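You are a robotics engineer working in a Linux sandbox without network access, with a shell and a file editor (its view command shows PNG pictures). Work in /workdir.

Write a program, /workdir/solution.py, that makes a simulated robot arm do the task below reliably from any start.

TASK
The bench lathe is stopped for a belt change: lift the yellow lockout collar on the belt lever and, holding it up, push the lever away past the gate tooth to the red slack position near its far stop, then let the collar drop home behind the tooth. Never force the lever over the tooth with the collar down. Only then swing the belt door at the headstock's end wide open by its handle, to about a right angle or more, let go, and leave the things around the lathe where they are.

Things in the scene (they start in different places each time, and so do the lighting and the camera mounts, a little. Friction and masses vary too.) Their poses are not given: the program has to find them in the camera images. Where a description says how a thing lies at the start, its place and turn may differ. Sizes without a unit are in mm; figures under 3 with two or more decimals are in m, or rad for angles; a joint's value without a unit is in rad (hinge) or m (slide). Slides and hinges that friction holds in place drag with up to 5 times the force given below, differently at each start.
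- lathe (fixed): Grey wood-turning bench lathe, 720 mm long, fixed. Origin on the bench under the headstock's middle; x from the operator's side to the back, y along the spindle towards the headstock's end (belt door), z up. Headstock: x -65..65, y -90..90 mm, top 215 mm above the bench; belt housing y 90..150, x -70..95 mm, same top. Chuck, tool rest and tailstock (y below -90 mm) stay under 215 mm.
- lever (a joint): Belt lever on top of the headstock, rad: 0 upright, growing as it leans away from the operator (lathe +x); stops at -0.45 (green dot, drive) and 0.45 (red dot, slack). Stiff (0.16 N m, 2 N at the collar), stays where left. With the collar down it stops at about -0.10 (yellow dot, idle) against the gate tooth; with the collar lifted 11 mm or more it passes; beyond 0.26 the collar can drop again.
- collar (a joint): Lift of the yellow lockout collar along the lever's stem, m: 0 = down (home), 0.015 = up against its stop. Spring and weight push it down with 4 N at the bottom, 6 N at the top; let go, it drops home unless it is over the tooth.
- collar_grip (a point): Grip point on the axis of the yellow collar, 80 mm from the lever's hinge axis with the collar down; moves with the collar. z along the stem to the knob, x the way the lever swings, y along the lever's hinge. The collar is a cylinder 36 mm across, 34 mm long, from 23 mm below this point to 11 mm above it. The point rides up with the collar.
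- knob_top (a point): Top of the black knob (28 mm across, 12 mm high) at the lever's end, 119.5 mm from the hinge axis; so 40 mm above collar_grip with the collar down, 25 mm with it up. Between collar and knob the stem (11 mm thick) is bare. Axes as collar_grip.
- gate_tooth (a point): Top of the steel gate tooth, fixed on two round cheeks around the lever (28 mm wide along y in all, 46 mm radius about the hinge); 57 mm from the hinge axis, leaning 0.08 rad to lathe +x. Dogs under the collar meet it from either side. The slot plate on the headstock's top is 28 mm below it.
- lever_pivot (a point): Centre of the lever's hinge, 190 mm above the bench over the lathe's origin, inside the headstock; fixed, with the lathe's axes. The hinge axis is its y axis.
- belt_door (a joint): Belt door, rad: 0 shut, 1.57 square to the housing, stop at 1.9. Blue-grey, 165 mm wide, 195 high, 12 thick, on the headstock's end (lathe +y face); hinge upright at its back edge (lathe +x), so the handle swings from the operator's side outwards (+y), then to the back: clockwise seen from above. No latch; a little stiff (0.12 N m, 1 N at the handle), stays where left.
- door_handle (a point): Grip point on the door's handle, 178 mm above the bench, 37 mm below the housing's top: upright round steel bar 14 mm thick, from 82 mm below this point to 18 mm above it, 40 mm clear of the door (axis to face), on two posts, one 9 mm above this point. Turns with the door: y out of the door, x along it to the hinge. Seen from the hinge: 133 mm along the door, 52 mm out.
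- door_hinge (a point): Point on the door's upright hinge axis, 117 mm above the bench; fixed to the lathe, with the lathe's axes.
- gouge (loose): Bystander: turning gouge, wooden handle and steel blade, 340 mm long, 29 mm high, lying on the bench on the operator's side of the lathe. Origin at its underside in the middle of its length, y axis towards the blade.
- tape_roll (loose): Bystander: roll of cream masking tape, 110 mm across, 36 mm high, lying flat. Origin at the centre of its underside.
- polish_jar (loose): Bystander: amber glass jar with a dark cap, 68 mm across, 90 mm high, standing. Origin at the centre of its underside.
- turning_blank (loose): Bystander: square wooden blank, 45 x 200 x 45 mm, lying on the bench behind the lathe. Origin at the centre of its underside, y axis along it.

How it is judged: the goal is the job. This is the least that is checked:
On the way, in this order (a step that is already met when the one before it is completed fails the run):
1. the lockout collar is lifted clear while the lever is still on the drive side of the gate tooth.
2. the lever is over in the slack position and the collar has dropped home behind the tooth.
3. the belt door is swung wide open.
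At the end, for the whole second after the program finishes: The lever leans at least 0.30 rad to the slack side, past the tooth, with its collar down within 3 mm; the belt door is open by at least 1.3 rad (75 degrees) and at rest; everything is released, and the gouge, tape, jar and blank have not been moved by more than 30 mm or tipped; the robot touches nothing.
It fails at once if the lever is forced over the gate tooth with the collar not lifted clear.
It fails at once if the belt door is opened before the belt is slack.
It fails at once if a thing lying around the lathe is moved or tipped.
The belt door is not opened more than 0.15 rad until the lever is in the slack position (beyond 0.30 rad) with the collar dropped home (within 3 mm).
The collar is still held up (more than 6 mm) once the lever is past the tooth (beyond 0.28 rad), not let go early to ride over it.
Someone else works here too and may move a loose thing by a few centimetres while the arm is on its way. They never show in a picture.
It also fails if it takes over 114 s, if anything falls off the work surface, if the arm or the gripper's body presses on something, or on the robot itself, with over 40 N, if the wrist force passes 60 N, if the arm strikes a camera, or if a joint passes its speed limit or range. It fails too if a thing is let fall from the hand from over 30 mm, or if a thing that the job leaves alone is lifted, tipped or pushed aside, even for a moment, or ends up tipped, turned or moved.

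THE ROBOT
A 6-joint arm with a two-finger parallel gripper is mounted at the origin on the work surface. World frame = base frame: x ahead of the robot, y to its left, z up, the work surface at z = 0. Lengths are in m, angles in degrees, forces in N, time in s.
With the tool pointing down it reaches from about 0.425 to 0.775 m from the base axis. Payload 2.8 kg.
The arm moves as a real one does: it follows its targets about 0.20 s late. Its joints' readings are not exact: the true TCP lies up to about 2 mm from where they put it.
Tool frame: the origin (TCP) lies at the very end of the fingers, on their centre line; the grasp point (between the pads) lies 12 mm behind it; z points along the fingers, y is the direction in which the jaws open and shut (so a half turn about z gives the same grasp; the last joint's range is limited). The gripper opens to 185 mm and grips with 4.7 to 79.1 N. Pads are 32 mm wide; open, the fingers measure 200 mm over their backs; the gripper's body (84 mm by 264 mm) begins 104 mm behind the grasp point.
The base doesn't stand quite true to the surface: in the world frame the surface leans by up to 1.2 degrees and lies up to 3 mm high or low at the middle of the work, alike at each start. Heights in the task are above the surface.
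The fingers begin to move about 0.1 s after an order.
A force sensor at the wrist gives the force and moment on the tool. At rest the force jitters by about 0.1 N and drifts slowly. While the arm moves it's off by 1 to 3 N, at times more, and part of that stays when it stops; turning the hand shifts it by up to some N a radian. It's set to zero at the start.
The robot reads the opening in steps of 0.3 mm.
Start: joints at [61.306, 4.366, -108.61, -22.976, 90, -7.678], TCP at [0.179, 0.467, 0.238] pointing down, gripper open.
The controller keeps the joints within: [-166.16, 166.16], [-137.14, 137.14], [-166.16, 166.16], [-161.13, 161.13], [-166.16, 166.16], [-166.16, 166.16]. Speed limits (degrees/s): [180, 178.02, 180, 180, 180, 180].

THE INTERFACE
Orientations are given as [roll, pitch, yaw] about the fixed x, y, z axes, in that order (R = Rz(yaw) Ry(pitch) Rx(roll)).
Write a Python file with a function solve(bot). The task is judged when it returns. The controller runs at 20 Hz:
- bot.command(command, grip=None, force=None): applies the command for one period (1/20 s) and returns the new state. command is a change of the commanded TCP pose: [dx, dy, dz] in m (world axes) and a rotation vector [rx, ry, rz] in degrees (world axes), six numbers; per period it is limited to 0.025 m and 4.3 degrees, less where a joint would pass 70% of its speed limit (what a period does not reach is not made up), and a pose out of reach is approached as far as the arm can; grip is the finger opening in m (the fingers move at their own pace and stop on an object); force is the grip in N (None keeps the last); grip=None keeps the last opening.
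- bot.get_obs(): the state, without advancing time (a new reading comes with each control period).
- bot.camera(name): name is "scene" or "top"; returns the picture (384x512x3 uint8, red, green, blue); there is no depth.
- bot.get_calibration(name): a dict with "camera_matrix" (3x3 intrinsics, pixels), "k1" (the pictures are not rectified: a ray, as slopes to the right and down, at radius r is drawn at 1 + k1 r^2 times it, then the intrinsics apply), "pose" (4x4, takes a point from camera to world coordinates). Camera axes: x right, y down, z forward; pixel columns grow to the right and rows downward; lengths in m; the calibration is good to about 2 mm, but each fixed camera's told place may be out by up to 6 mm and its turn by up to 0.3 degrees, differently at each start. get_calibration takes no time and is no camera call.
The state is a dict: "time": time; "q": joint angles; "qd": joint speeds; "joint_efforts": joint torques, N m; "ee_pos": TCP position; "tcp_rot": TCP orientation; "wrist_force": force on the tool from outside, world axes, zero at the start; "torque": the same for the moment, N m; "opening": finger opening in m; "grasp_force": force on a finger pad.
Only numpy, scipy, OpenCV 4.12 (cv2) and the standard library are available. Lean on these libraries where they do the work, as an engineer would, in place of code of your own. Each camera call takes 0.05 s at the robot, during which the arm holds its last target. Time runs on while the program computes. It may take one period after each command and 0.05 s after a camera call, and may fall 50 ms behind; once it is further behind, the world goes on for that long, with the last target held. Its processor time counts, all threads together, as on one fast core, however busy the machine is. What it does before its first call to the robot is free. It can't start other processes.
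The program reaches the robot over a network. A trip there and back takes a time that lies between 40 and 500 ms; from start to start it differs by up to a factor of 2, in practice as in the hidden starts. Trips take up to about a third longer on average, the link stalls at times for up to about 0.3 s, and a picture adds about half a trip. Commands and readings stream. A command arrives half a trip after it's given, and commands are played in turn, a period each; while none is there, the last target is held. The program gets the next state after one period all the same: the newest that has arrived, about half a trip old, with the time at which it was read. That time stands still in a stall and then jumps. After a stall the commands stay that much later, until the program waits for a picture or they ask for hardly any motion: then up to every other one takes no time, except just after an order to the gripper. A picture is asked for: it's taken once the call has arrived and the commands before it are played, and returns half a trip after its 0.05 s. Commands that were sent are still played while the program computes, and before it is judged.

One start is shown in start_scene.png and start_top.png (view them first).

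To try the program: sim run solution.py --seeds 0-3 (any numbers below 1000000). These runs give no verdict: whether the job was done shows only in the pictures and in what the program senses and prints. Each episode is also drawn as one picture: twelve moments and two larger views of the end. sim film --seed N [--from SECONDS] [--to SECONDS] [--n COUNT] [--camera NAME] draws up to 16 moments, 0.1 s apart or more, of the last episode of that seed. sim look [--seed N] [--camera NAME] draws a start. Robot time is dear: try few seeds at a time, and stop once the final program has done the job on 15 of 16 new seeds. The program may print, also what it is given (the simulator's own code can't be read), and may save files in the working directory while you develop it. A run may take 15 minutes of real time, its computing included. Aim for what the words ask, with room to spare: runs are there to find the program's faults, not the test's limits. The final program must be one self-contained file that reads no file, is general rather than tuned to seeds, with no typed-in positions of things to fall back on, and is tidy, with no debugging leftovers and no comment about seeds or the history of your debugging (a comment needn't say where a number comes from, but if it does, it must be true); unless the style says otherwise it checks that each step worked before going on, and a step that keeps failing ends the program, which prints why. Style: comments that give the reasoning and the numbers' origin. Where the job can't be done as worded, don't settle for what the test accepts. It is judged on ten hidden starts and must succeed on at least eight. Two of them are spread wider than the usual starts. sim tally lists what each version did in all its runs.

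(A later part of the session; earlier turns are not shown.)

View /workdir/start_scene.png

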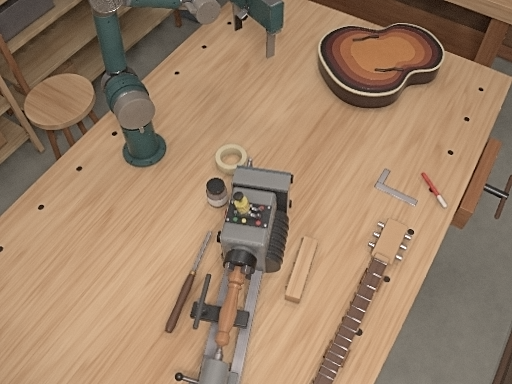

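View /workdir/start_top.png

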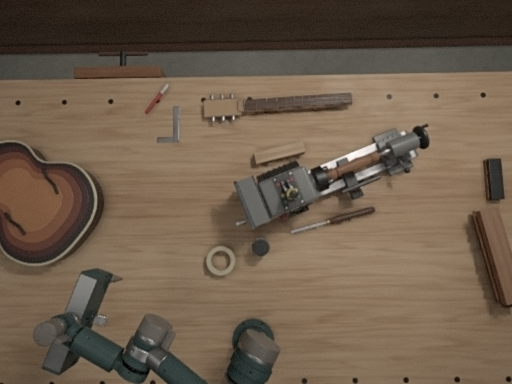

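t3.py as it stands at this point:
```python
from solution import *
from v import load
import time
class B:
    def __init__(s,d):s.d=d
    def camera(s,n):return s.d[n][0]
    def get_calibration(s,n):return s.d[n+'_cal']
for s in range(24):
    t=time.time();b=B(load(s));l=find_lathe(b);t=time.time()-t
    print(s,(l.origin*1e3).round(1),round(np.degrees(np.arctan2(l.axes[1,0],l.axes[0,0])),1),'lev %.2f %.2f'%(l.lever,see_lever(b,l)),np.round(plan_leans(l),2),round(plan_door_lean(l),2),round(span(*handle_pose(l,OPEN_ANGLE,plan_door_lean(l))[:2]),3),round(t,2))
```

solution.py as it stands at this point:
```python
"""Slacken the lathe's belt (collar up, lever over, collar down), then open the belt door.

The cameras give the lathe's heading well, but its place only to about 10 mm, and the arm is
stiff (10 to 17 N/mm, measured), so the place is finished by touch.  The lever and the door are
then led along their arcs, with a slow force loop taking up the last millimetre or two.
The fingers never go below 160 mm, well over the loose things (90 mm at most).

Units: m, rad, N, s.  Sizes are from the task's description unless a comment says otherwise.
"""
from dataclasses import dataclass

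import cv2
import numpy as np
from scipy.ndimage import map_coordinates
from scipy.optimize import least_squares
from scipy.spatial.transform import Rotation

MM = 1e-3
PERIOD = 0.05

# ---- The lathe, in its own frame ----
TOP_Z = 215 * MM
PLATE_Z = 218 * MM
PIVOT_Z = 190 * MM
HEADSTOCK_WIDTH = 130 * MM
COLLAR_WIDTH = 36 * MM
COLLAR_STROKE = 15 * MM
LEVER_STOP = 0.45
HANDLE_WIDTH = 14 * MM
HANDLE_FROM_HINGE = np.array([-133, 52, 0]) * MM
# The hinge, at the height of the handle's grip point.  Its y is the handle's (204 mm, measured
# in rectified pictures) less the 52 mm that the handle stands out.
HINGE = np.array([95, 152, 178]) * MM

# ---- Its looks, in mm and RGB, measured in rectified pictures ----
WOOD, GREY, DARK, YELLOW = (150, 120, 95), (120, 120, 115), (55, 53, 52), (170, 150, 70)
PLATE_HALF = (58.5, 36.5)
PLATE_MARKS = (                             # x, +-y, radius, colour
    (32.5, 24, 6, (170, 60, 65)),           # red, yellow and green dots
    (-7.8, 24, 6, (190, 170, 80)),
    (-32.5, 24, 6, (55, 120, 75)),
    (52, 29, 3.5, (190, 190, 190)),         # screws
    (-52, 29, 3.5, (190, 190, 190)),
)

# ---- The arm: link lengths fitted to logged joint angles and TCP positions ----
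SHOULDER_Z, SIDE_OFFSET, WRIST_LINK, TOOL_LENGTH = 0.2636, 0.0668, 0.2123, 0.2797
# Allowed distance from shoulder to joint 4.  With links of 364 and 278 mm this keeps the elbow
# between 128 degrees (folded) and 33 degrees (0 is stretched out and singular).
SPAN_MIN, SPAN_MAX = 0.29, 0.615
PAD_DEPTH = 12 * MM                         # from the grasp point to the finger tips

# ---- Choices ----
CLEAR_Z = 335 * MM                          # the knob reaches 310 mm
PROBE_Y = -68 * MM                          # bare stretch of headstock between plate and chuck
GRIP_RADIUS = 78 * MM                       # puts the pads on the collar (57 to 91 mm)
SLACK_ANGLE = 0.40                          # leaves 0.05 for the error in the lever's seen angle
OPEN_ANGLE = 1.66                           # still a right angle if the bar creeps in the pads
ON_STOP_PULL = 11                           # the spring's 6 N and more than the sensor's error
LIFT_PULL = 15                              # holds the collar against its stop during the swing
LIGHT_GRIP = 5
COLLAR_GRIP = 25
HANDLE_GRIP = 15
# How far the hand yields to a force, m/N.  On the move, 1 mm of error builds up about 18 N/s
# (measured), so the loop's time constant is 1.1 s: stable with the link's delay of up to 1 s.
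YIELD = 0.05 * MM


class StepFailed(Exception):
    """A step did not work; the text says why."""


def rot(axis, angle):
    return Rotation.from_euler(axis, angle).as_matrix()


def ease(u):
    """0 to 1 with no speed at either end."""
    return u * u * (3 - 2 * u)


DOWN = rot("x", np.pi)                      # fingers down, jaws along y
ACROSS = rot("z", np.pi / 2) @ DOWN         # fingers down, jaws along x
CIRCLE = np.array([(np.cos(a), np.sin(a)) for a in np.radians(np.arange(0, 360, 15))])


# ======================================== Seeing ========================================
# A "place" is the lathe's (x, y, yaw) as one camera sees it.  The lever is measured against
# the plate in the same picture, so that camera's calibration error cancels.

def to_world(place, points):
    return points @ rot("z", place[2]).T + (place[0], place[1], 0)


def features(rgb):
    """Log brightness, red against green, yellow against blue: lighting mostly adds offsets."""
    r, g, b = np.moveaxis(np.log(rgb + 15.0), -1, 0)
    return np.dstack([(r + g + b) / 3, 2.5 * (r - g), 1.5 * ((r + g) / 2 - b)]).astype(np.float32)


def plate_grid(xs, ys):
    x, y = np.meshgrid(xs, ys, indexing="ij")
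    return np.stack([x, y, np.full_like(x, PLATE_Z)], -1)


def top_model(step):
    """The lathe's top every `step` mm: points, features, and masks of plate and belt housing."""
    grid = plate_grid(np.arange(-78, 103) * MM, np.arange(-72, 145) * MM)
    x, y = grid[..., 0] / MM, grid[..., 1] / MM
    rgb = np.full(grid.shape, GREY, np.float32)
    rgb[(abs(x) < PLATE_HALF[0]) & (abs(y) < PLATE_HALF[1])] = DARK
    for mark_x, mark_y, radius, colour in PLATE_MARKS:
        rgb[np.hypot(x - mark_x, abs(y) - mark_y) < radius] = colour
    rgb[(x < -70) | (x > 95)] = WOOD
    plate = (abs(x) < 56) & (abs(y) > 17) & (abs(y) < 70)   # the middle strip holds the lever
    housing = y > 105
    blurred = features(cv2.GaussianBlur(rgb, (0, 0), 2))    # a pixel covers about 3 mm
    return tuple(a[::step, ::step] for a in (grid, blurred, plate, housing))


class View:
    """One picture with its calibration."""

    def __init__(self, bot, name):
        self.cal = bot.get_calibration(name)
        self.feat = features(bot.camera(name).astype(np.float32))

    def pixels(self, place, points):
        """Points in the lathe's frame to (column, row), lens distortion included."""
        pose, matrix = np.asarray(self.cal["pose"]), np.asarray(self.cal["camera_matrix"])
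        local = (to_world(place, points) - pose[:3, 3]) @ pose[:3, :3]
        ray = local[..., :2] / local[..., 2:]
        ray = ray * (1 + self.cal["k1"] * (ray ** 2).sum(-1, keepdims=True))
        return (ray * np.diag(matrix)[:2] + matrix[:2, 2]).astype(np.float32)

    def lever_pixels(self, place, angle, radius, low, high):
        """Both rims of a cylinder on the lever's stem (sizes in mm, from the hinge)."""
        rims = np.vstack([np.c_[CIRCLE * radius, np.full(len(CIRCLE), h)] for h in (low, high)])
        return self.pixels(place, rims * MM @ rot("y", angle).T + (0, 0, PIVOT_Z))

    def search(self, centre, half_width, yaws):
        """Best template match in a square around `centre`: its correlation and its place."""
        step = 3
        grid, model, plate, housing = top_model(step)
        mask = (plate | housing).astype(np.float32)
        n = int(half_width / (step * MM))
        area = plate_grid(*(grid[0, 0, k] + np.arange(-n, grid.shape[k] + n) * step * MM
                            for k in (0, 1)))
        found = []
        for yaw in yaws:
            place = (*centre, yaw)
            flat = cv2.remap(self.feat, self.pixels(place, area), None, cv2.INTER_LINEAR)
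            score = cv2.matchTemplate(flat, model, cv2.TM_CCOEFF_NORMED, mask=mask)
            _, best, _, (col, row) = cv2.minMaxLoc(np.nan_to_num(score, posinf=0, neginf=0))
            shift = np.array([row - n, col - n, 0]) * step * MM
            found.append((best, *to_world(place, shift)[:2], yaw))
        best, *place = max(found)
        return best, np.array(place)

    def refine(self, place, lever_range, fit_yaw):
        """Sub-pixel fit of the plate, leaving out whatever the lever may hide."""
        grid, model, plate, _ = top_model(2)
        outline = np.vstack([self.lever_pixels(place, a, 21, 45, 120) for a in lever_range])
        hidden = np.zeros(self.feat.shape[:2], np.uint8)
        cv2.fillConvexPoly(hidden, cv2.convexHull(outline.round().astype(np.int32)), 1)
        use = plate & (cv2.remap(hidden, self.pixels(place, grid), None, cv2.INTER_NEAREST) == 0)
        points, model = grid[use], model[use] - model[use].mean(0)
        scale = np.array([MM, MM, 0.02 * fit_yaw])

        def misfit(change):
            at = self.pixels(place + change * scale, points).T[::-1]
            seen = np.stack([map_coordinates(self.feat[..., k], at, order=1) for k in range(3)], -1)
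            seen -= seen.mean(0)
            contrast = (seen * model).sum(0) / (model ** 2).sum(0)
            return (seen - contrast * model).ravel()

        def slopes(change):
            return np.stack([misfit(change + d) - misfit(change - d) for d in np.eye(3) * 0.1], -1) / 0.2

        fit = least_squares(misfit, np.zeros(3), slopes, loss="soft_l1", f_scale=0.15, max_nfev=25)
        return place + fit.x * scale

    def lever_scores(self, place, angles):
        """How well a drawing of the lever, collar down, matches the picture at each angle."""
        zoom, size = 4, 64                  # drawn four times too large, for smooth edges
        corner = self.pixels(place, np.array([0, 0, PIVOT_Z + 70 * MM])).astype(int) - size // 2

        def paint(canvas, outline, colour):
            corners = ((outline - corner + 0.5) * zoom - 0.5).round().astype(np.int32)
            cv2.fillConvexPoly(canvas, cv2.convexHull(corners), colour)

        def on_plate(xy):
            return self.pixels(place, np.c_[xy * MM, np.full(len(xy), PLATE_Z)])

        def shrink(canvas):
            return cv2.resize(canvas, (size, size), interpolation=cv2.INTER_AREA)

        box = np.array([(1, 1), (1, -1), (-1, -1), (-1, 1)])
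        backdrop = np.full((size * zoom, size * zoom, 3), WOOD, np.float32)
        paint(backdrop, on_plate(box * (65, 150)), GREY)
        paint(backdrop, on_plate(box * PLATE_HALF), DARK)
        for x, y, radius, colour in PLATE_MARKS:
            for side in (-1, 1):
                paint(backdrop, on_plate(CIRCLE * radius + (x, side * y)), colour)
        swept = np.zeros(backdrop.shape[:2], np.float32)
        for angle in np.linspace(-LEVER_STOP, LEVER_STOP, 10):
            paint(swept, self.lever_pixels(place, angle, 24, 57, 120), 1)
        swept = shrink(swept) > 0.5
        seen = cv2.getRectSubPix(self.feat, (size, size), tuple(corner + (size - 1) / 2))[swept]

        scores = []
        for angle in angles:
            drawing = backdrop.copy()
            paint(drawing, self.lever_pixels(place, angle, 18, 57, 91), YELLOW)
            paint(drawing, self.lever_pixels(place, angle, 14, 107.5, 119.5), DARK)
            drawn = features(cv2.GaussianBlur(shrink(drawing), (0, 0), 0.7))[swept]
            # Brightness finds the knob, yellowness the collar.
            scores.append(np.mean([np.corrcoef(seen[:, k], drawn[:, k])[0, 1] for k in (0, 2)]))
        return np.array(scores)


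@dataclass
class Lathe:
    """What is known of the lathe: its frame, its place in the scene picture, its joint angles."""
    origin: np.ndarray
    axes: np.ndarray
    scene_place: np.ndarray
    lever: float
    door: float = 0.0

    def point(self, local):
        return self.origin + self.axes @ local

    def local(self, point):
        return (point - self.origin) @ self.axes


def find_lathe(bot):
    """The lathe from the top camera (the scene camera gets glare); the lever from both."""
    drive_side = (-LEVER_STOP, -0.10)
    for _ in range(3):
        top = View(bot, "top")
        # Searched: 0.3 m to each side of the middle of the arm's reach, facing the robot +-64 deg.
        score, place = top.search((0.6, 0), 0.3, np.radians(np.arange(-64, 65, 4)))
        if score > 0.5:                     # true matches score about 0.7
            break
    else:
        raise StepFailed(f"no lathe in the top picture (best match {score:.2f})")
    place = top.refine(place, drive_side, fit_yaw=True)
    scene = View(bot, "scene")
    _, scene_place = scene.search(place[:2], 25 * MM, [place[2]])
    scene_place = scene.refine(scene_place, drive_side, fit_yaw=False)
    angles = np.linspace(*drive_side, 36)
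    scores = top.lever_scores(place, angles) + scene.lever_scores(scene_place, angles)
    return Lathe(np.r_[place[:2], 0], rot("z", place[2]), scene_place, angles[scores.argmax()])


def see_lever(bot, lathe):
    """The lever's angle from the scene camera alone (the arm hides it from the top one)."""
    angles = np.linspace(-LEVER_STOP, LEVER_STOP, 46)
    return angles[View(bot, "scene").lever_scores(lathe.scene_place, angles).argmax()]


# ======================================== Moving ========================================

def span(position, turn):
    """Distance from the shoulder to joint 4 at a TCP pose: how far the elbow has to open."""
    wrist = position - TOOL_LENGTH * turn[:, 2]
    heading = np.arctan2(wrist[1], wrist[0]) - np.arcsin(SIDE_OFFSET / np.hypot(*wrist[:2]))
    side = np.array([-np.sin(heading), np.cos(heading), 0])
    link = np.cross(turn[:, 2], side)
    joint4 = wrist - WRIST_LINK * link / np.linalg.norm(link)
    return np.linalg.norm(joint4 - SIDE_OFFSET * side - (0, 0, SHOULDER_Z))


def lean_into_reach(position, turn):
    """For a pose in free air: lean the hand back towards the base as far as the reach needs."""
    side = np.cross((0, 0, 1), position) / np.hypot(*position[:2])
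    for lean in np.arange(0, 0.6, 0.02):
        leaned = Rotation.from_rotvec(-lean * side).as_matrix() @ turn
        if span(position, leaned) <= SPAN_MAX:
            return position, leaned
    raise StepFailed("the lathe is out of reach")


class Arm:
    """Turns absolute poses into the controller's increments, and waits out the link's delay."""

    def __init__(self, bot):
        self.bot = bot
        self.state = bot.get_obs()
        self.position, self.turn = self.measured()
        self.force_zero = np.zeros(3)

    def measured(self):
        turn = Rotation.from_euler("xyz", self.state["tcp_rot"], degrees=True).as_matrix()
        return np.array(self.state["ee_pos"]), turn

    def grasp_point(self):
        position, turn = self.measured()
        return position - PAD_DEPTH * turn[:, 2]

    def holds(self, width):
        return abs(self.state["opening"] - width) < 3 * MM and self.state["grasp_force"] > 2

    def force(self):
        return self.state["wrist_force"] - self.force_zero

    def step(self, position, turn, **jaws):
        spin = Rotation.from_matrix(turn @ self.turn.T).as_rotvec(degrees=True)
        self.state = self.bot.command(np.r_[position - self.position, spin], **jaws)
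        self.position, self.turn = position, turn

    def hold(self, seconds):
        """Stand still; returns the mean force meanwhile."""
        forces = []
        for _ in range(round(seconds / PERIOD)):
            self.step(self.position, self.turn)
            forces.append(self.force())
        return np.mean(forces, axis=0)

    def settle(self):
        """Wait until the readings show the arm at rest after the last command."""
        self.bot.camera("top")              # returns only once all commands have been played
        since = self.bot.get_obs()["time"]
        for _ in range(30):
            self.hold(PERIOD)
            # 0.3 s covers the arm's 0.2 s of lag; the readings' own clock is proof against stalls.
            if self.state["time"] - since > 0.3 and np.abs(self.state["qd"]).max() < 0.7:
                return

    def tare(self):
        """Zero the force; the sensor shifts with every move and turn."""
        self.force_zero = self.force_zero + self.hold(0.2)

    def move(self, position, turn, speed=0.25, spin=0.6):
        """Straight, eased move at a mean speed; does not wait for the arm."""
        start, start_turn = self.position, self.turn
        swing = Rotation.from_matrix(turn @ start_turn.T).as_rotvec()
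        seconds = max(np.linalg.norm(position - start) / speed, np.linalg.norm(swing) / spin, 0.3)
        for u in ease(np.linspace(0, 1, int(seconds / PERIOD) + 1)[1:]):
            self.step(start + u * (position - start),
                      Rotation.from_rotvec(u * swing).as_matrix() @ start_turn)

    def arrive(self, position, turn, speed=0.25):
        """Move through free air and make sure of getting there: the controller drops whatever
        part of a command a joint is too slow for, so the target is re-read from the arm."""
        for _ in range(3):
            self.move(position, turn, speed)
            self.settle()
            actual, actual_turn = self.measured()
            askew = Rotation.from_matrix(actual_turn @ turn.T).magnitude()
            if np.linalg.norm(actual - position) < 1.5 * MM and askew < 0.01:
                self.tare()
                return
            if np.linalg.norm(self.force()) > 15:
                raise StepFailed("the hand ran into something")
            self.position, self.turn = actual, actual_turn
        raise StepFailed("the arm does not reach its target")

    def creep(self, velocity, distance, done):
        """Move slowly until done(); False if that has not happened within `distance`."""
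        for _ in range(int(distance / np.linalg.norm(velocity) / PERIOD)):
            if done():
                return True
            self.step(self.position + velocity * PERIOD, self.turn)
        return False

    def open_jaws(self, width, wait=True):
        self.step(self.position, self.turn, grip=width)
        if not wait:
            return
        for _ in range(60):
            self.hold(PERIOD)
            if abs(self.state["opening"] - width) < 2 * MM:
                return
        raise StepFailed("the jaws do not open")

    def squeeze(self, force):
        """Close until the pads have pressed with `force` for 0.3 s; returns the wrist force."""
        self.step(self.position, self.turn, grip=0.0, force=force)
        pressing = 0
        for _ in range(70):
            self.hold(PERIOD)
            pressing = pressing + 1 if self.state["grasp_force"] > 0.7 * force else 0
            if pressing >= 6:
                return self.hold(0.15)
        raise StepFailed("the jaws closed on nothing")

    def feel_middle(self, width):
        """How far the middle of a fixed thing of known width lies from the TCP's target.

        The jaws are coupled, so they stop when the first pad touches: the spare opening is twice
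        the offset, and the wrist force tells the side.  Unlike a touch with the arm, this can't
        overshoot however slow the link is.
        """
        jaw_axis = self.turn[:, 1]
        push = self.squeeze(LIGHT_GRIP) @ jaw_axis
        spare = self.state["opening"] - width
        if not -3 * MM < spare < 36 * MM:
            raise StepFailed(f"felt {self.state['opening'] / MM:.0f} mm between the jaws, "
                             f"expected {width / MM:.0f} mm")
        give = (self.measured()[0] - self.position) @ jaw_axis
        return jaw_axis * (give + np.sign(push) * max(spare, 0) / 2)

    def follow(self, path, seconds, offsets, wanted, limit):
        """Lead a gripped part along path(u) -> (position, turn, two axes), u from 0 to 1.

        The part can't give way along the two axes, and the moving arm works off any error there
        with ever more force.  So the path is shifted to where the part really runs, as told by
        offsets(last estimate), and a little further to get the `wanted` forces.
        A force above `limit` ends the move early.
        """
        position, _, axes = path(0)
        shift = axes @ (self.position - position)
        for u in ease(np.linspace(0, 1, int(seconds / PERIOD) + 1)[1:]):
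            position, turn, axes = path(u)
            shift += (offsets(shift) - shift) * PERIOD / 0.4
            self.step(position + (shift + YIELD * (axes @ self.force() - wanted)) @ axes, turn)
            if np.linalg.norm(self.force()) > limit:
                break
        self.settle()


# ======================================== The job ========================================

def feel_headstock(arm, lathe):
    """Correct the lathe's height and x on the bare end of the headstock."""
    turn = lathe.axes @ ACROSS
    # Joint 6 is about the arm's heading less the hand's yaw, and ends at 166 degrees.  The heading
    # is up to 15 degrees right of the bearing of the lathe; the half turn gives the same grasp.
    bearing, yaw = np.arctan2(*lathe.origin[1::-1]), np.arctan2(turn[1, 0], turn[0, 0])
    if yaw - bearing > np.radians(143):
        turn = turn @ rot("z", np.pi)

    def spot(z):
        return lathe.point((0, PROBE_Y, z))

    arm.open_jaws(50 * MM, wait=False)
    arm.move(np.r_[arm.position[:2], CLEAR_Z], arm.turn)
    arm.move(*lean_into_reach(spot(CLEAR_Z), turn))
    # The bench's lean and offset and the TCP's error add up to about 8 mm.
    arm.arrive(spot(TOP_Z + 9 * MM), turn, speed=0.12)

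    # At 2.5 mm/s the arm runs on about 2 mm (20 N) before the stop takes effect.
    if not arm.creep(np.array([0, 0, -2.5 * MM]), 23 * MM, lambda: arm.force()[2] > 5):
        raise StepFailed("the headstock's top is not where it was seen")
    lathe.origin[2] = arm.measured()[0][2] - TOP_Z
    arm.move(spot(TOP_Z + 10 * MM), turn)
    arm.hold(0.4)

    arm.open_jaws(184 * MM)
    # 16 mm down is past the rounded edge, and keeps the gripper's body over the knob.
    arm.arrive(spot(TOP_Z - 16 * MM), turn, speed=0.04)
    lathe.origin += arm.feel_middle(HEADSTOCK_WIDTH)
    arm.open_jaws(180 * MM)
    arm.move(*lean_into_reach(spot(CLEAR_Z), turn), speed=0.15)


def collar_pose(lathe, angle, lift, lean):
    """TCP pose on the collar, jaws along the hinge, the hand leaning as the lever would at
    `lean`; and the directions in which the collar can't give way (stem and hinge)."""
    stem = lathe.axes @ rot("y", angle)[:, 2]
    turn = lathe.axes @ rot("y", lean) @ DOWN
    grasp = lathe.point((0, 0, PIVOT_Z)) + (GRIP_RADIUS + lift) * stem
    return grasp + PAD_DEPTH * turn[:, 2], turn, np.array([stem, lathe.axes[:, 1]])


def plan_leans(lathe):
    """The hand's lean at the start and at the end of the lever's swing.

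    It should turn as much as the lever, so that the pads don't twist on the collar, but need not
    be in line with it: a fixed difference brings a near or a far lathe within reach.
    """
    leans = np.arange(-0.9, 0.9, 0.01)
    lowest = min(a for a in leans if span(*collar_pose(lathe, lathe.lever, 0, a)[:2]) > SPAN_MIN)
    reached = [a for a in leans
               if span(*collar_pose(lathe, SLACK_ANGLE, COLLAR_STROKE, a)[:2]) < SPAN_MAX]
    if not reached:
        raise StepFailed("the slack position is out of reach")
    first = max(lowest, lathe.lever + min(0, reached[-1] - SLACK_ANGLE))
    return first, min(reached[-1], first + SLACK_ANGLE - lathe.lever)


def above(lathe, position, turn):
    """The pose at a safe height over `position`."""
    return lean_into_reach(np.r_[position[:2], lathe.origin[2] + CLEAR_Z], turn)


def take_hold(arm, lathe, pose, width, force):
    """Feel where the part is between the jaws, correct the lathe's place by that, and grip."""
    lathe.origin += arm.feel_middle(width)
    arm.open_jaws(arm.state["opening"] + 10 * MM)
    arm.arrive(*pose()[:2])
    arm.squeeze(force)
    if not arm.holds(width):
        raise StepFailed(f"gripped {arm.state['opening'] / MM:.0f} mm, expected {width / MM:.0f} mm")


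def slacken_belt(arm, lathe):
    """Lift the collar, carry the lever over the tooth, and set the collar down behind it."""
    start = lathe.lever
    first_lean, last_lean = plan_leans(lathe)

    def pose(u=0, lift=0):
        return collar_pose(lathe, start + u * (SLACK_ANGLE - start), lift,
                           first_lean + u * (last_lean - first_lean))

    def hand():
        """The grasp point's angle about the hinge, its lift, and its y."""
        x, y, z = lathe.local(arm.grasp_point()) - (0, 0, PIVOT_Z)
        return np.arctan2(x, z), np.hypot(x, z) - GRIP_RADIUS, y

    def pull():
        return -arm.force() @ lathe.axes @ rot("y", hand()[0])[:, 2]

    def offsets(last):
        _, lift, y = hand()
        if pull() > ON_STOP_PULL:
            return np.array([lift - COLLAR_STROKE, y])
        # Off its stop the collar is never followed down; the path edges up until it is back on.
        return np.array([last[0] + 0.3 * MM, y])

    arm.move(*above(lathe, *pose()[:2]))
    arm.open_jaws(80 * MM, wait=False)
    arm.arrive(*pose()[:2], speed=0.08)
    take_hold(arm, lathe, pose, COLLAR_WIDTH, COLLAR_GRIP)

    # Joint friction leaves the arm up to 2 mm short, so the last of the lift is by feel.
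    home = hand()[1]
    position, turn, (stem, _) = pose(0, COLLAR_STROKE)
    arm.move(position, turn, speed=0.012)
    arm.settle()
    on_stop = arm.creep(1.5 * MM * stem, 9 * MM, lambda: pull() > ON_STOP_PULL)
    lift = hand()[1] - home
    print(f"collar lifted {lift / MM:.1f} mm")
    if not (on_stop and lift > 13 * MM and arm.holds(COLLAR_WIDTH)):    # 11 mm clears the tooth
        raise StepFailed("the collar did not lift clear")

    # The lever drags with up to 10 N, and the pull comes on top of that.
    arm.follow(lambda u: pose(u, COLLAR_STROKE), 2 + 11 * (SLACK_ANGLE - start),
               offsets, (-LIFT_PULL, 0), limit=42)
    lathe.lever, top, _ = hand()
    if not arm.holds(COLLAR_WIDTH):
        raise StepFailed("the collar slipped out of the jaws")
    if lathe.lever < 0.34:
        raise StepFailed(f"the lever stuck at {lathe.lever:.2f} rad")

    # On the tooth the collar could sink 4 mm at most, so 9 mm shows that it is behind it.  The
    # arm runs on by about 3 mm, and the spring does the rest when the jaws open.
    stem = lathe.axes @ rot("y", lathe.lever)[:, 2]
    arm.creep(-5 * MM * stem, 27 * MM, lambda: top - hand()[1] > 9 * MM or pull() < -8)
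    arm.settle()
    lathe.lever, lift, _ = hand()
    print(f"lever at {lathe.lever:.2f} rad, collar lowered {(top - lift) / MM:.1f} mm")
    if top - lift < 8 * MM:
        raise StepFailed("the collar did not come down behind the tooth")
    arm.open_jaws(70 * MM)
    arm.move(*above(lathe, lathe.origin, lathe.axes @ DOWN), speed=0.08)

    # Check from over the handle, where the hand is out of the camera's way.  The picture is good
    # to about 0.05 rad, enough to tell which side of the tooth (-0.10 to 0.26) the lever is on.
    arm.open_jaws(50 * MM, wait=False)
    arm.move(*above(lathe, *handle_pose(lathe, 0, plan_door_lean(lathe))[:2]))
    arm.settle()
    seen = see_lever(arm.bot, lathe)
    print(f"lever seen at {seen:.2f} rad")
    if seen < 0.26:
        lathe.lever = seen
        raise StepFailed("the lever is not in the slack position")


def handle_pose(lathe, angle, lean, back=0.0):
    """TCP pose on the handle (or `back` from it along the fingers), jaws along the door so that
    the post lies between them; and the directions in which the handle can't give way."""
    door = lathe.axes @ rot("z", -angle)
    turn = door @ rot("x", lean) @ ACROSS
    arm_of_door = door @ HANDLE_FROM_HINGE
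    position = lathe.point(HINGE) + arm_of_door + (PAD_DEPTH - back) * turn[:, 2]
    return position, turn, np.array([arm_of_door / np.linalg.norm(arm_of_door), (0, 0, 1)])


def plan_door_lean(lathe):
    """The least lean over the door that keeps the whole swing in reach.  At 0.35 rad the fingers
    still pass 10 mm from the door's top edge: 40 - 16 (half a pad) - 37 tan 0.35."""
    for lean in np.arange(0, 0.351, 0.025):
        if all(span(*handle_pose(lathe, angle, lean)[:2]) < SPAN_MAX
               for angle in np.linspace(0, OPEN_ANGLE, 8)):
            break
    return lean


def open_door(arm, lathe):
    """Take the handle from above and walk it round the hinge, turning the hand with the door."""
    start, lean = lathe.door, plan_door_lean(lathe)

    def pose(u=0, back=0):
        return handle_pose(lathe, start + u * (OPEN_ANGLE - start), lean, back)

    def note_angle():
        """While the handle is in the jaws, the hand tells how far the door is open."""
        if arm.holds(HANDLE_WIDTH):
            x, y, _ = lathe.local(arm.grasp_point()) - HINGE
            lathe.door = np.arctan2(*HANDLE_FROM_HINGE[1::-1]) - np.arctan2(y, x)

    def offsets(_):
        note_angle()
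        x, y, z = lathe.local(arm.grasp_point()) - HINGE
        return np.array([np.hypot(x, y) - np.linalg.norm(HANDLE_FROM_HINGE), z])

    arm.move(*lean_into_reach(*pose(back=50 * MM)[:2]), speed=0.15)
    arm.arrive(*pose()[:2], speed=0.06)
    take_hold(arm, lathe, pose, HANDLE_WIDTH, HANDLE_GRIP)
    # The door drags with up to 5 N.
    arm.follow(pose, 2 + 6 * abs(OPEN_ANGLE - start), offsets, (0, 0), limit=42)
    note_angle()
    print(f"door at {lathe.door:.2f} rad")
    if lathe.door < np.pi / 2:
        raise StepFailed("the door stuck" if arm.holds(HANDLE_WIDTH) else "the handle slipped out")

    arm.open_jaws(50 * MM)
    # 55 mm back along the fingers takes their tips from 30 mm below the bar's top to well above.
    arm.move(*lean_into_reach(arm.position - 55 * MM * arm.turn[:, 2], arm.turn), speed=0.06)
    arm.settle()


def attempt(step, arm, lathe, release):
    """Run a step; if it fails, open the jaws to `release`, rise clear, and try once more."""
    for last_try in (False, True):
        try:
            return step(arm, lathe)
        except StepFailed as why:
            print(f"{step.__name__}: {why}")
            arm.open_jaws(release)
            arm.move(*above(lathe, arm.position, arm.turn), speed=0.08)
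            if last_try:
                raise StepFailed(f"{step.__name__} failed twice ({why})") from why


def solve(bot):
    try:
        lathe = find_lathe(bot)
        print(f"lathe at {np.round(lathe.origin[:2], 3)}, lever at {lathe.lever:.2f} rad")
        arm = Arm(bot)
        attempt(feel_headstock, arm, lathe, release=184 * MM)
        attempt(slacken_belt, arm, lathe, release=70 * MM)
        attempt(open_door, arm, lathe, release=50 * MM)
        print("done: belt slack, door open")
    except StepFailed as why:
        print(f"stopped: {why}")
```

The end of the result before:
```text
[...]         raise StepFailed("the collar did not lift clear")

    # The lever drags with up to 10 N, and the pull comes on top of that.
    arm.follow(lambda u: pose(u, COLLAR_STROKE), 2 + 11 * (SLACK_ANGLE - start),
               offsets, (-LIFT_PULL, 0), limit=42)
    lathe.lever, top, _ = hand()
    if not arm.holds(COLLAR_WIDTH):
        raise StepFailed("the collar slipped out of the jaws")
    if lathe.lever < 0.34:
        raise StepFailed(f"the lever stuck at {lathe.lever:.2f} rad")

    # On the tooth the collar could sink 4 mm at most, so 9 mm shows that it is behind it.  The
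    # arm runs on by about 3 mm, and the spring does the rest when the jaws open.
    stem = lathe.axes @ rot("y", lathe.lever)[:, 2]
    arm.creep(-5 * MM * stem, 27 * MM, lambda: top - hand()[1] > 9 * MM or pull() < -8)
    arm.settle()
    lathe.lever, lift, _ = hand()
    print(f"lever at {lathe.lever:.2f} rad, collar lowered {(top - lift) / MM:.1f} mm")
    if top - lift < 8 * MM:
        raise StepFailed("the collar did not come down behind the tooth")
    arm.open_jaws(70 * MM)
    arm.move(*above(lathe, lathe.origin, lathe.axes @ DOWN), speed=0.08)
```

```bash
cd /workdir; python3 - <<'E'
s=open('solution.py').read()
def rep(a,b):
    global s
    assert s.count(a)==1,a
    s=s.replace(a,b)
rep('''LIGHT_GRIP = 5
COLLAR_GRIP = 25
HANDLE_GRIP = 15
# How far the hand yields to a force, m/N.  On the move, 1 mm of error builds up about 18 N/s
# (measured), so the loop's time constant is 1.1 s: stable with the link's delay of up to 1 s.
''','''LIGHT_GRIP = 5                              # for feeling: about the least the gripper can do
COLLAR_GRIP = 25                            # friction carries the pull and up to 10 N of drag
HANDLE_GRIP = 10                            # carries the door's 5 N; the jaws give way at 20 N
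FORCE_LIMIT = 46                            # ends a swing, with room for the delay below 60 N
# How far the hand yields to a force, m/N.  Against the arm's 17 N/mm at most, the loop's gain
# is below 1, so the link's delay does not set it swinging.
''')
rep("def follow(self, path, seconds, offsets, wanted, limit):","def follow(self, path, seconds, offsets, wanted):")
rep('''        The part can't give way along the two axes, and the moving arm works off any error there
        with ever more force.  So the path is shifted to where the part really runs, as told by
        offsets(last estimate), and a little further to get the `wanted` forces.
        A force above `limit` ends the move early.
''','''        The part can't give way along the two axes, so any error there turns into force.  The
        path is therefore shifted (smoothed over 0.4 s) to where the part really runs, as told by
        offsets(last shift), and a little further to get the `wanted` forces along the axes.
        Too much force ends the move early; the caller checks how far it got.
''')
rep("> limit:","> FORCE_LIMIT:")
rep('''    # The lever drags with up to 10 N, and the pull comes on top of that.
''','''    # Slowly, about 10 mm/s at most, so that the force loop keeps up through the link's delay.
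'''.replace("about 10 mm/s at most","7 mm/s on average"))
rep("offsets, (-LIFT_PULL, 0), limit=42)","offsets, (-LIFT_PULL, 0))")
rep('''    # The door drags with up to 5 N.
''','')
rep("offsets, (0, 0), limit=42)","offsets, (0, 0))")
rep("# Searched: 0.3 m to each side of the middle of the arm's reach, facing the robot +-64 deg.","# 0.4 m to each side of the middle of the arm's reach, operator's side towards the robot.")
rep("(0.6, 0), 0.3,","(0.6, 0), 0.4,")
rep("in mm and RGB, measured in rectified pictures","in mm and rough RGB, read off rectified pictures")
rep('''    # Check from over the handle, where the hand is out of the camera's way.  The picture is good
    # to about 0.05 rad, enough to tell which side of the tooth (-0.10 to 0.26) the lever is on.
''','''    # A second opinion before the door is touched, from over the handle, where the hand is out of
    # the camera's way.  Coarser than the touch, it only has to tell the side of the tooth.
''')
rep("if seen < 0.26:","if seen < TOOTH_ANGLE:")
rep("LEVER_STOP = 0.45\n","LEVER_STOP = 0.45\nTOOTH_ANGLE = 0.08\n")
rep("    if lathe.lever < 0.34:\n","    if lathe.lever < 0.34:                  # slack begins at 0.30; the rest is for the error\n")
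rep("with a slow force loop taking up","with a gentle force loop taking up")
open('solution.py','w').write(s)
E
python3 t3.py | cut -c1-70 | awk 'NR%3==1'; sim run solution.py --seeds 100-103
```

```text
0 [ 555.  -197.5    0. ] 16.0 lev -0.45 -0.43 [-0.45  0.4 ] 0.0 0.463 
3 [ 617.5 -149.2    0. ] 8.2 lev -0.18 -0.17 [-0.32  0.26] 0.0 0.565 1
6 [ 581.1 -197.8    0. ] -6.7 lev -0.44 -0.43 [-0.52  0.29] 0.0 0.587 
9 [625.2 -57.7   0. ] 27.1 lev -0.22 -0.21 [-0.31  0.31] 0.0 0.509 1.7
12 [580.8 -39.6   0. ] 14.8 lev -0.18 -0.17 [-0.19  0.39] 0.0 0.533 1.
15 [ 566.4 -153.4    0. ] 1.7 lev -0.21 -0.19 [-0.24  0.37] 0.0 0.545 
18 [547.7 -80.3   0. ] 0.2 lev -0.30 -0.29 [-0.3  0.4] 0.0 0.549 1.31
21 [ 497.  -122.7    0. ] 5.1 lev -0.29 -0.27 [-0.29  0.4 ] 0.0 0.473 
seed 100: ran (72.03 s, 1.62 s of it while the program computed)
  peaks (forces smoothed over 0.04 s; joint_speed as a share of its limit): {'wrist_N': 20.29, 'joint_speed': 0.35}
  printed:
    lathe at [ 0.622 -0.067], lever at -0.14 rad
    collar lifted 15.2 mm
    lever at 0.41 rad, collar lowered 11.2 mm
    lever seen at 0.41 rad
    door at 1.66 rad
    done: belt slack, door open
seed 101: ran (74.68 s, 1.43 s of it while the program computed)
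  peaks (forces smoothed over 0.04 s; joint_speed as a share of its limit): {'wrist_N': 24.44, 'joint_speed': 0.37}
  printed:
    lathe at [ 0.622 -0.077], lever at -0.36 rad
    collar lifted 15.1 mm
    lever at 0.42 rad, collar lowered 11.1 mm
    lever seen at 0.45 rad
    door at 1.65 rad
    done: belt slack, door open
seed 102: ran (80.19 s, 1.68 s of it while the program computed)
  peaks (forces smoothed over 0.04 s; joint_speed as a share of its limit): {'wrist_N': 26.47, 'joint_speed': 0.35}
  printed:
    lathe at [ 0.524 -0.221], lever at -0.43 rad
    collar lifted 15.2 mm
    lever at 0.42 rad, collar lowered 11.8 mm
    lever seen at 0.45 rad
    door at 1.66 rad
    done: belt slack, door open
seed 103: ran (81.23 s, 1.67 s of it while the program computed)
  peaks (forces smoothed over 0.04 s; joint_speed as a share of its limit): {'wrist_N': 28.36, 'joint_speed': 0.35}
  printed:
    lathe at [ 0.504 -0.188], lever at -0.45 rad
    collar lifted 15.1 mm
    lever at 0.42 rad, collar lowered 12.0 mm
    lever seen at 0.41 rad
    door at 1.65 rad
    done: belt slack, door open
seed 100 drawn, picture: /workdir/pics/film_39_100.png
seed 101 drawn, picture: /workdir/pics/film_39_101.png
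seed 102 drawn, picture: /workdir/pics/film_39_102.png
seed 103 drawn, picture: /workdir/pics/film_39_103.png
4 run
```

```bash
cd /workdir; sim run solution.py --seeds 104-109 | grep -v "printed\|drawn"; sim run solution.py --seeds 110-115 | grep -v "printed\|drawn"; ls pics
```

```text
seed 104: ran (75.35 s, 1.57 s of it while the program computed)
  peaks (forces smoothed over 0.04 s; joint_speed as a share of its limit): {'wrist_N': 23.89, 'joint_speed': 0.41}
    lathe at [ 0.52 -0.06], lever at -0.39 rad
    collar lifted 15.1 mm
    lever at 0.42 rad, collar lowered 11.3 mm
    lever seen at 0.45 rad
    door at 1.65 rad
    done: belt slack, door open
seed 105: ran (78.34 s, 1.7 s of it while the program computed)
  peaks (forces smoothed over 0.04 s; joint_speed as a share of its limit): {'wrist_N': 26.25, 'joint_speed': 0.38}
    lathe at [ 0.52  -0.133], lever at -0.30 rad
    collar lifted 15.2 mm
    lever at 0.42 rad, collar lowered 11.7 mm
    lever seen at 0.45 rad
    door at 1.65 rad
    done: belt slack, door open
seed 106: ran (79.9 s, 1.6 s of it while the program computed)
  peaks (forces smoothed over 0.04 s; joint_speed as a share of its limit): {'wrist_N': 28.88, 'joint_speed': 0.34}
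    lathe at [ 0.567 -0.101], lever at -0.41 rad
    collar lifted 15.4 mm
    lever at 0.41 rad, collar lowered 11.8 mm
    lever seen at 0.43 rad
    door at 1.66 rad
    done: belt slack, door open
seed 107: ran (76.29 s, 1.48 s of it while the program computed)
  peaks (forces smoothed over 0.04 s; joint_speed as a share of its limit): {'wrist_N': 28.12, 'joint_speed': 0.42}
    lathe at [ 0.566 -0.055], lever at -0.20 rad
    collar lifted 15.2 mm
    lever at 0.41 rad, collar lowered 11.9 mm
    lever seen at 0.45 rad
    door at 1.66 rad
    done: belt slack, door open
seed 108: ran (71.54 s, 1.53 s of it while the program computed)
  peaks (forces smoothed over 0.04 s; joint_speed as a share of its limit): {'wrist_N': 22.77, 'joint_speed': 0.39}
    lathe at [ 0.515 -0.062], lever at -0.30 rad
    collar lifted 14.9 mm
    lever at 0.40 rad, collar lowered 11.3 mm
    lever seen at 0.43 rad
    door at 1.65 rad
    done: belt slack, door open
seed 109: ran (82.54 s, 1.56 s of it while the program computed)
  peaks (forces smoothed over 0.04 s; joint_speed as a share of its limit): {'wrist_N': 26.81, 'joint_speed': 0.36}
    lathe at [ 0.518 -0.175], lever at -0.45 rad
    collar lifted 15.2 mm
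    lever at 0.42 rad, collar lowered 12.2 mm
    lever seen at 0.45 rad
    door at 1.65 rad
    done: belt slack, door open
6 run
seed 110: ran (76.22 s, 1.48 s of it while the program computed)
  peaks (forces smoothed over 0.04 s; joint_speed as a share of its limit): {'wrist_N': 26.54, 'joint_speed': 0.39}
    lathe at [ 0.522 -0.1  ], lever at -0.25 rad
    collar lifted 15.2 mm
    lever at 0.40 rad, collar lowered 11.7 mm
    lever seen at 0.45 rad
    door at 1.66 rad
    done: belt slack, door open
seed 111: ran (78.03 s, 1.48 s of it while the program computed)
  peaks (forces smoothed over 0.04 s; joint_speed as a share of its limit): {'wrist_N': 21.69, 'joint_speed': 0.34}
    lathe at [ 0.63  -0.077], lever at -0.31 rad
    collar lifted 14.9 mm
    lever at 0.42 rad, collar lowered 11.6 mm
    lever seen at 0.45 rad
    door at 1.65 rad
    done: belt slack, door open
seed 112: ran (82.83 s, 1.49 s of it while the program computed)
  peaks (forces smoothed over 0.04 s; joint_speed as a share of its limit): {'wrist_N': 31.8, 'joint_speed': 0.36}
    lathe at [ 0.48  -0.202], lever at -0.38 rad
    collar lifted 15.2 mm
    lever at 0.42 rad, collar lowered 12.3 mm
    lever seen at 0.43 rad
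    door at 1.66 rad
    done: belt slack, door open
seed 113: ran (81.98 s, 1.54 s of it while the program computed)
  peaks (forces smoothed over 0.04 s; joint_speed as a share of its limit): {'wrist_N': 27.13, 'joint_speed': 0.39}
    lathe at [ 0.482 -0.272], lever at -0.40 rad
    collar lifted 15.1 mm
    lever at 0.42 rad, collar lowered 11.9 mm
    lever seen at 0.41 rad
    door at 1.66 rad
    done: belt slack, door open
seed 114: ran (78.53 s, 1.64 s of it while the program computed)
  peaks (forces smoothed over 0.04 s; joint_speed as a share of its limit): {'wrist_N': 22.31, 'joint_speed': 0.39}
    lathe at [ 0.498 -0.237], lever at -0.21 rad
    collar lifted 15.2 mm
    lever at 0.41 rad, collar lowered 12.1 mm
    lever seen at 0.43 rad
    door at 1.65 rad
    done: belt slack, door open
seed 115: ran (85.97 s, 1.46 s of it while the program computed)
  peaks (forces smoothed over 0.04 s; joint_speed as a share of its limit): {'wrist_N': 31.68, 'joint_speed': 0.39}
    lathe at [ 0.56  -0.234], lever at -0.36 rad
    slacken_belt: the arm does not reach its target
    collar lifted 15.0 mm
    lever at 0.41 rad, collar lowered 11.1 mm
    lever seen at 0.45 rad
    door at 1.66 rad
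    done: belt slack, door open
6 run
film_27_4.png
film_28_1.png
film_29_1.png
film_33_0.png
film_33_14.png
film_33_19.png
film_33_8.png
film_34_19.png
film_35_22.png
film_39_100.png
film_39_101.png
film_39_102.png
film_39_103.png
film_45_104.png
film_45_105.png
film_45_106.png
film_45_107.png
film_45_108.png
film_45_109.png
film_51_110.png
film_51_111.png
film_51_112.png
film_51_113.png
film_51_114.png
film_51_115.png
look_1.png
look_2.png
```

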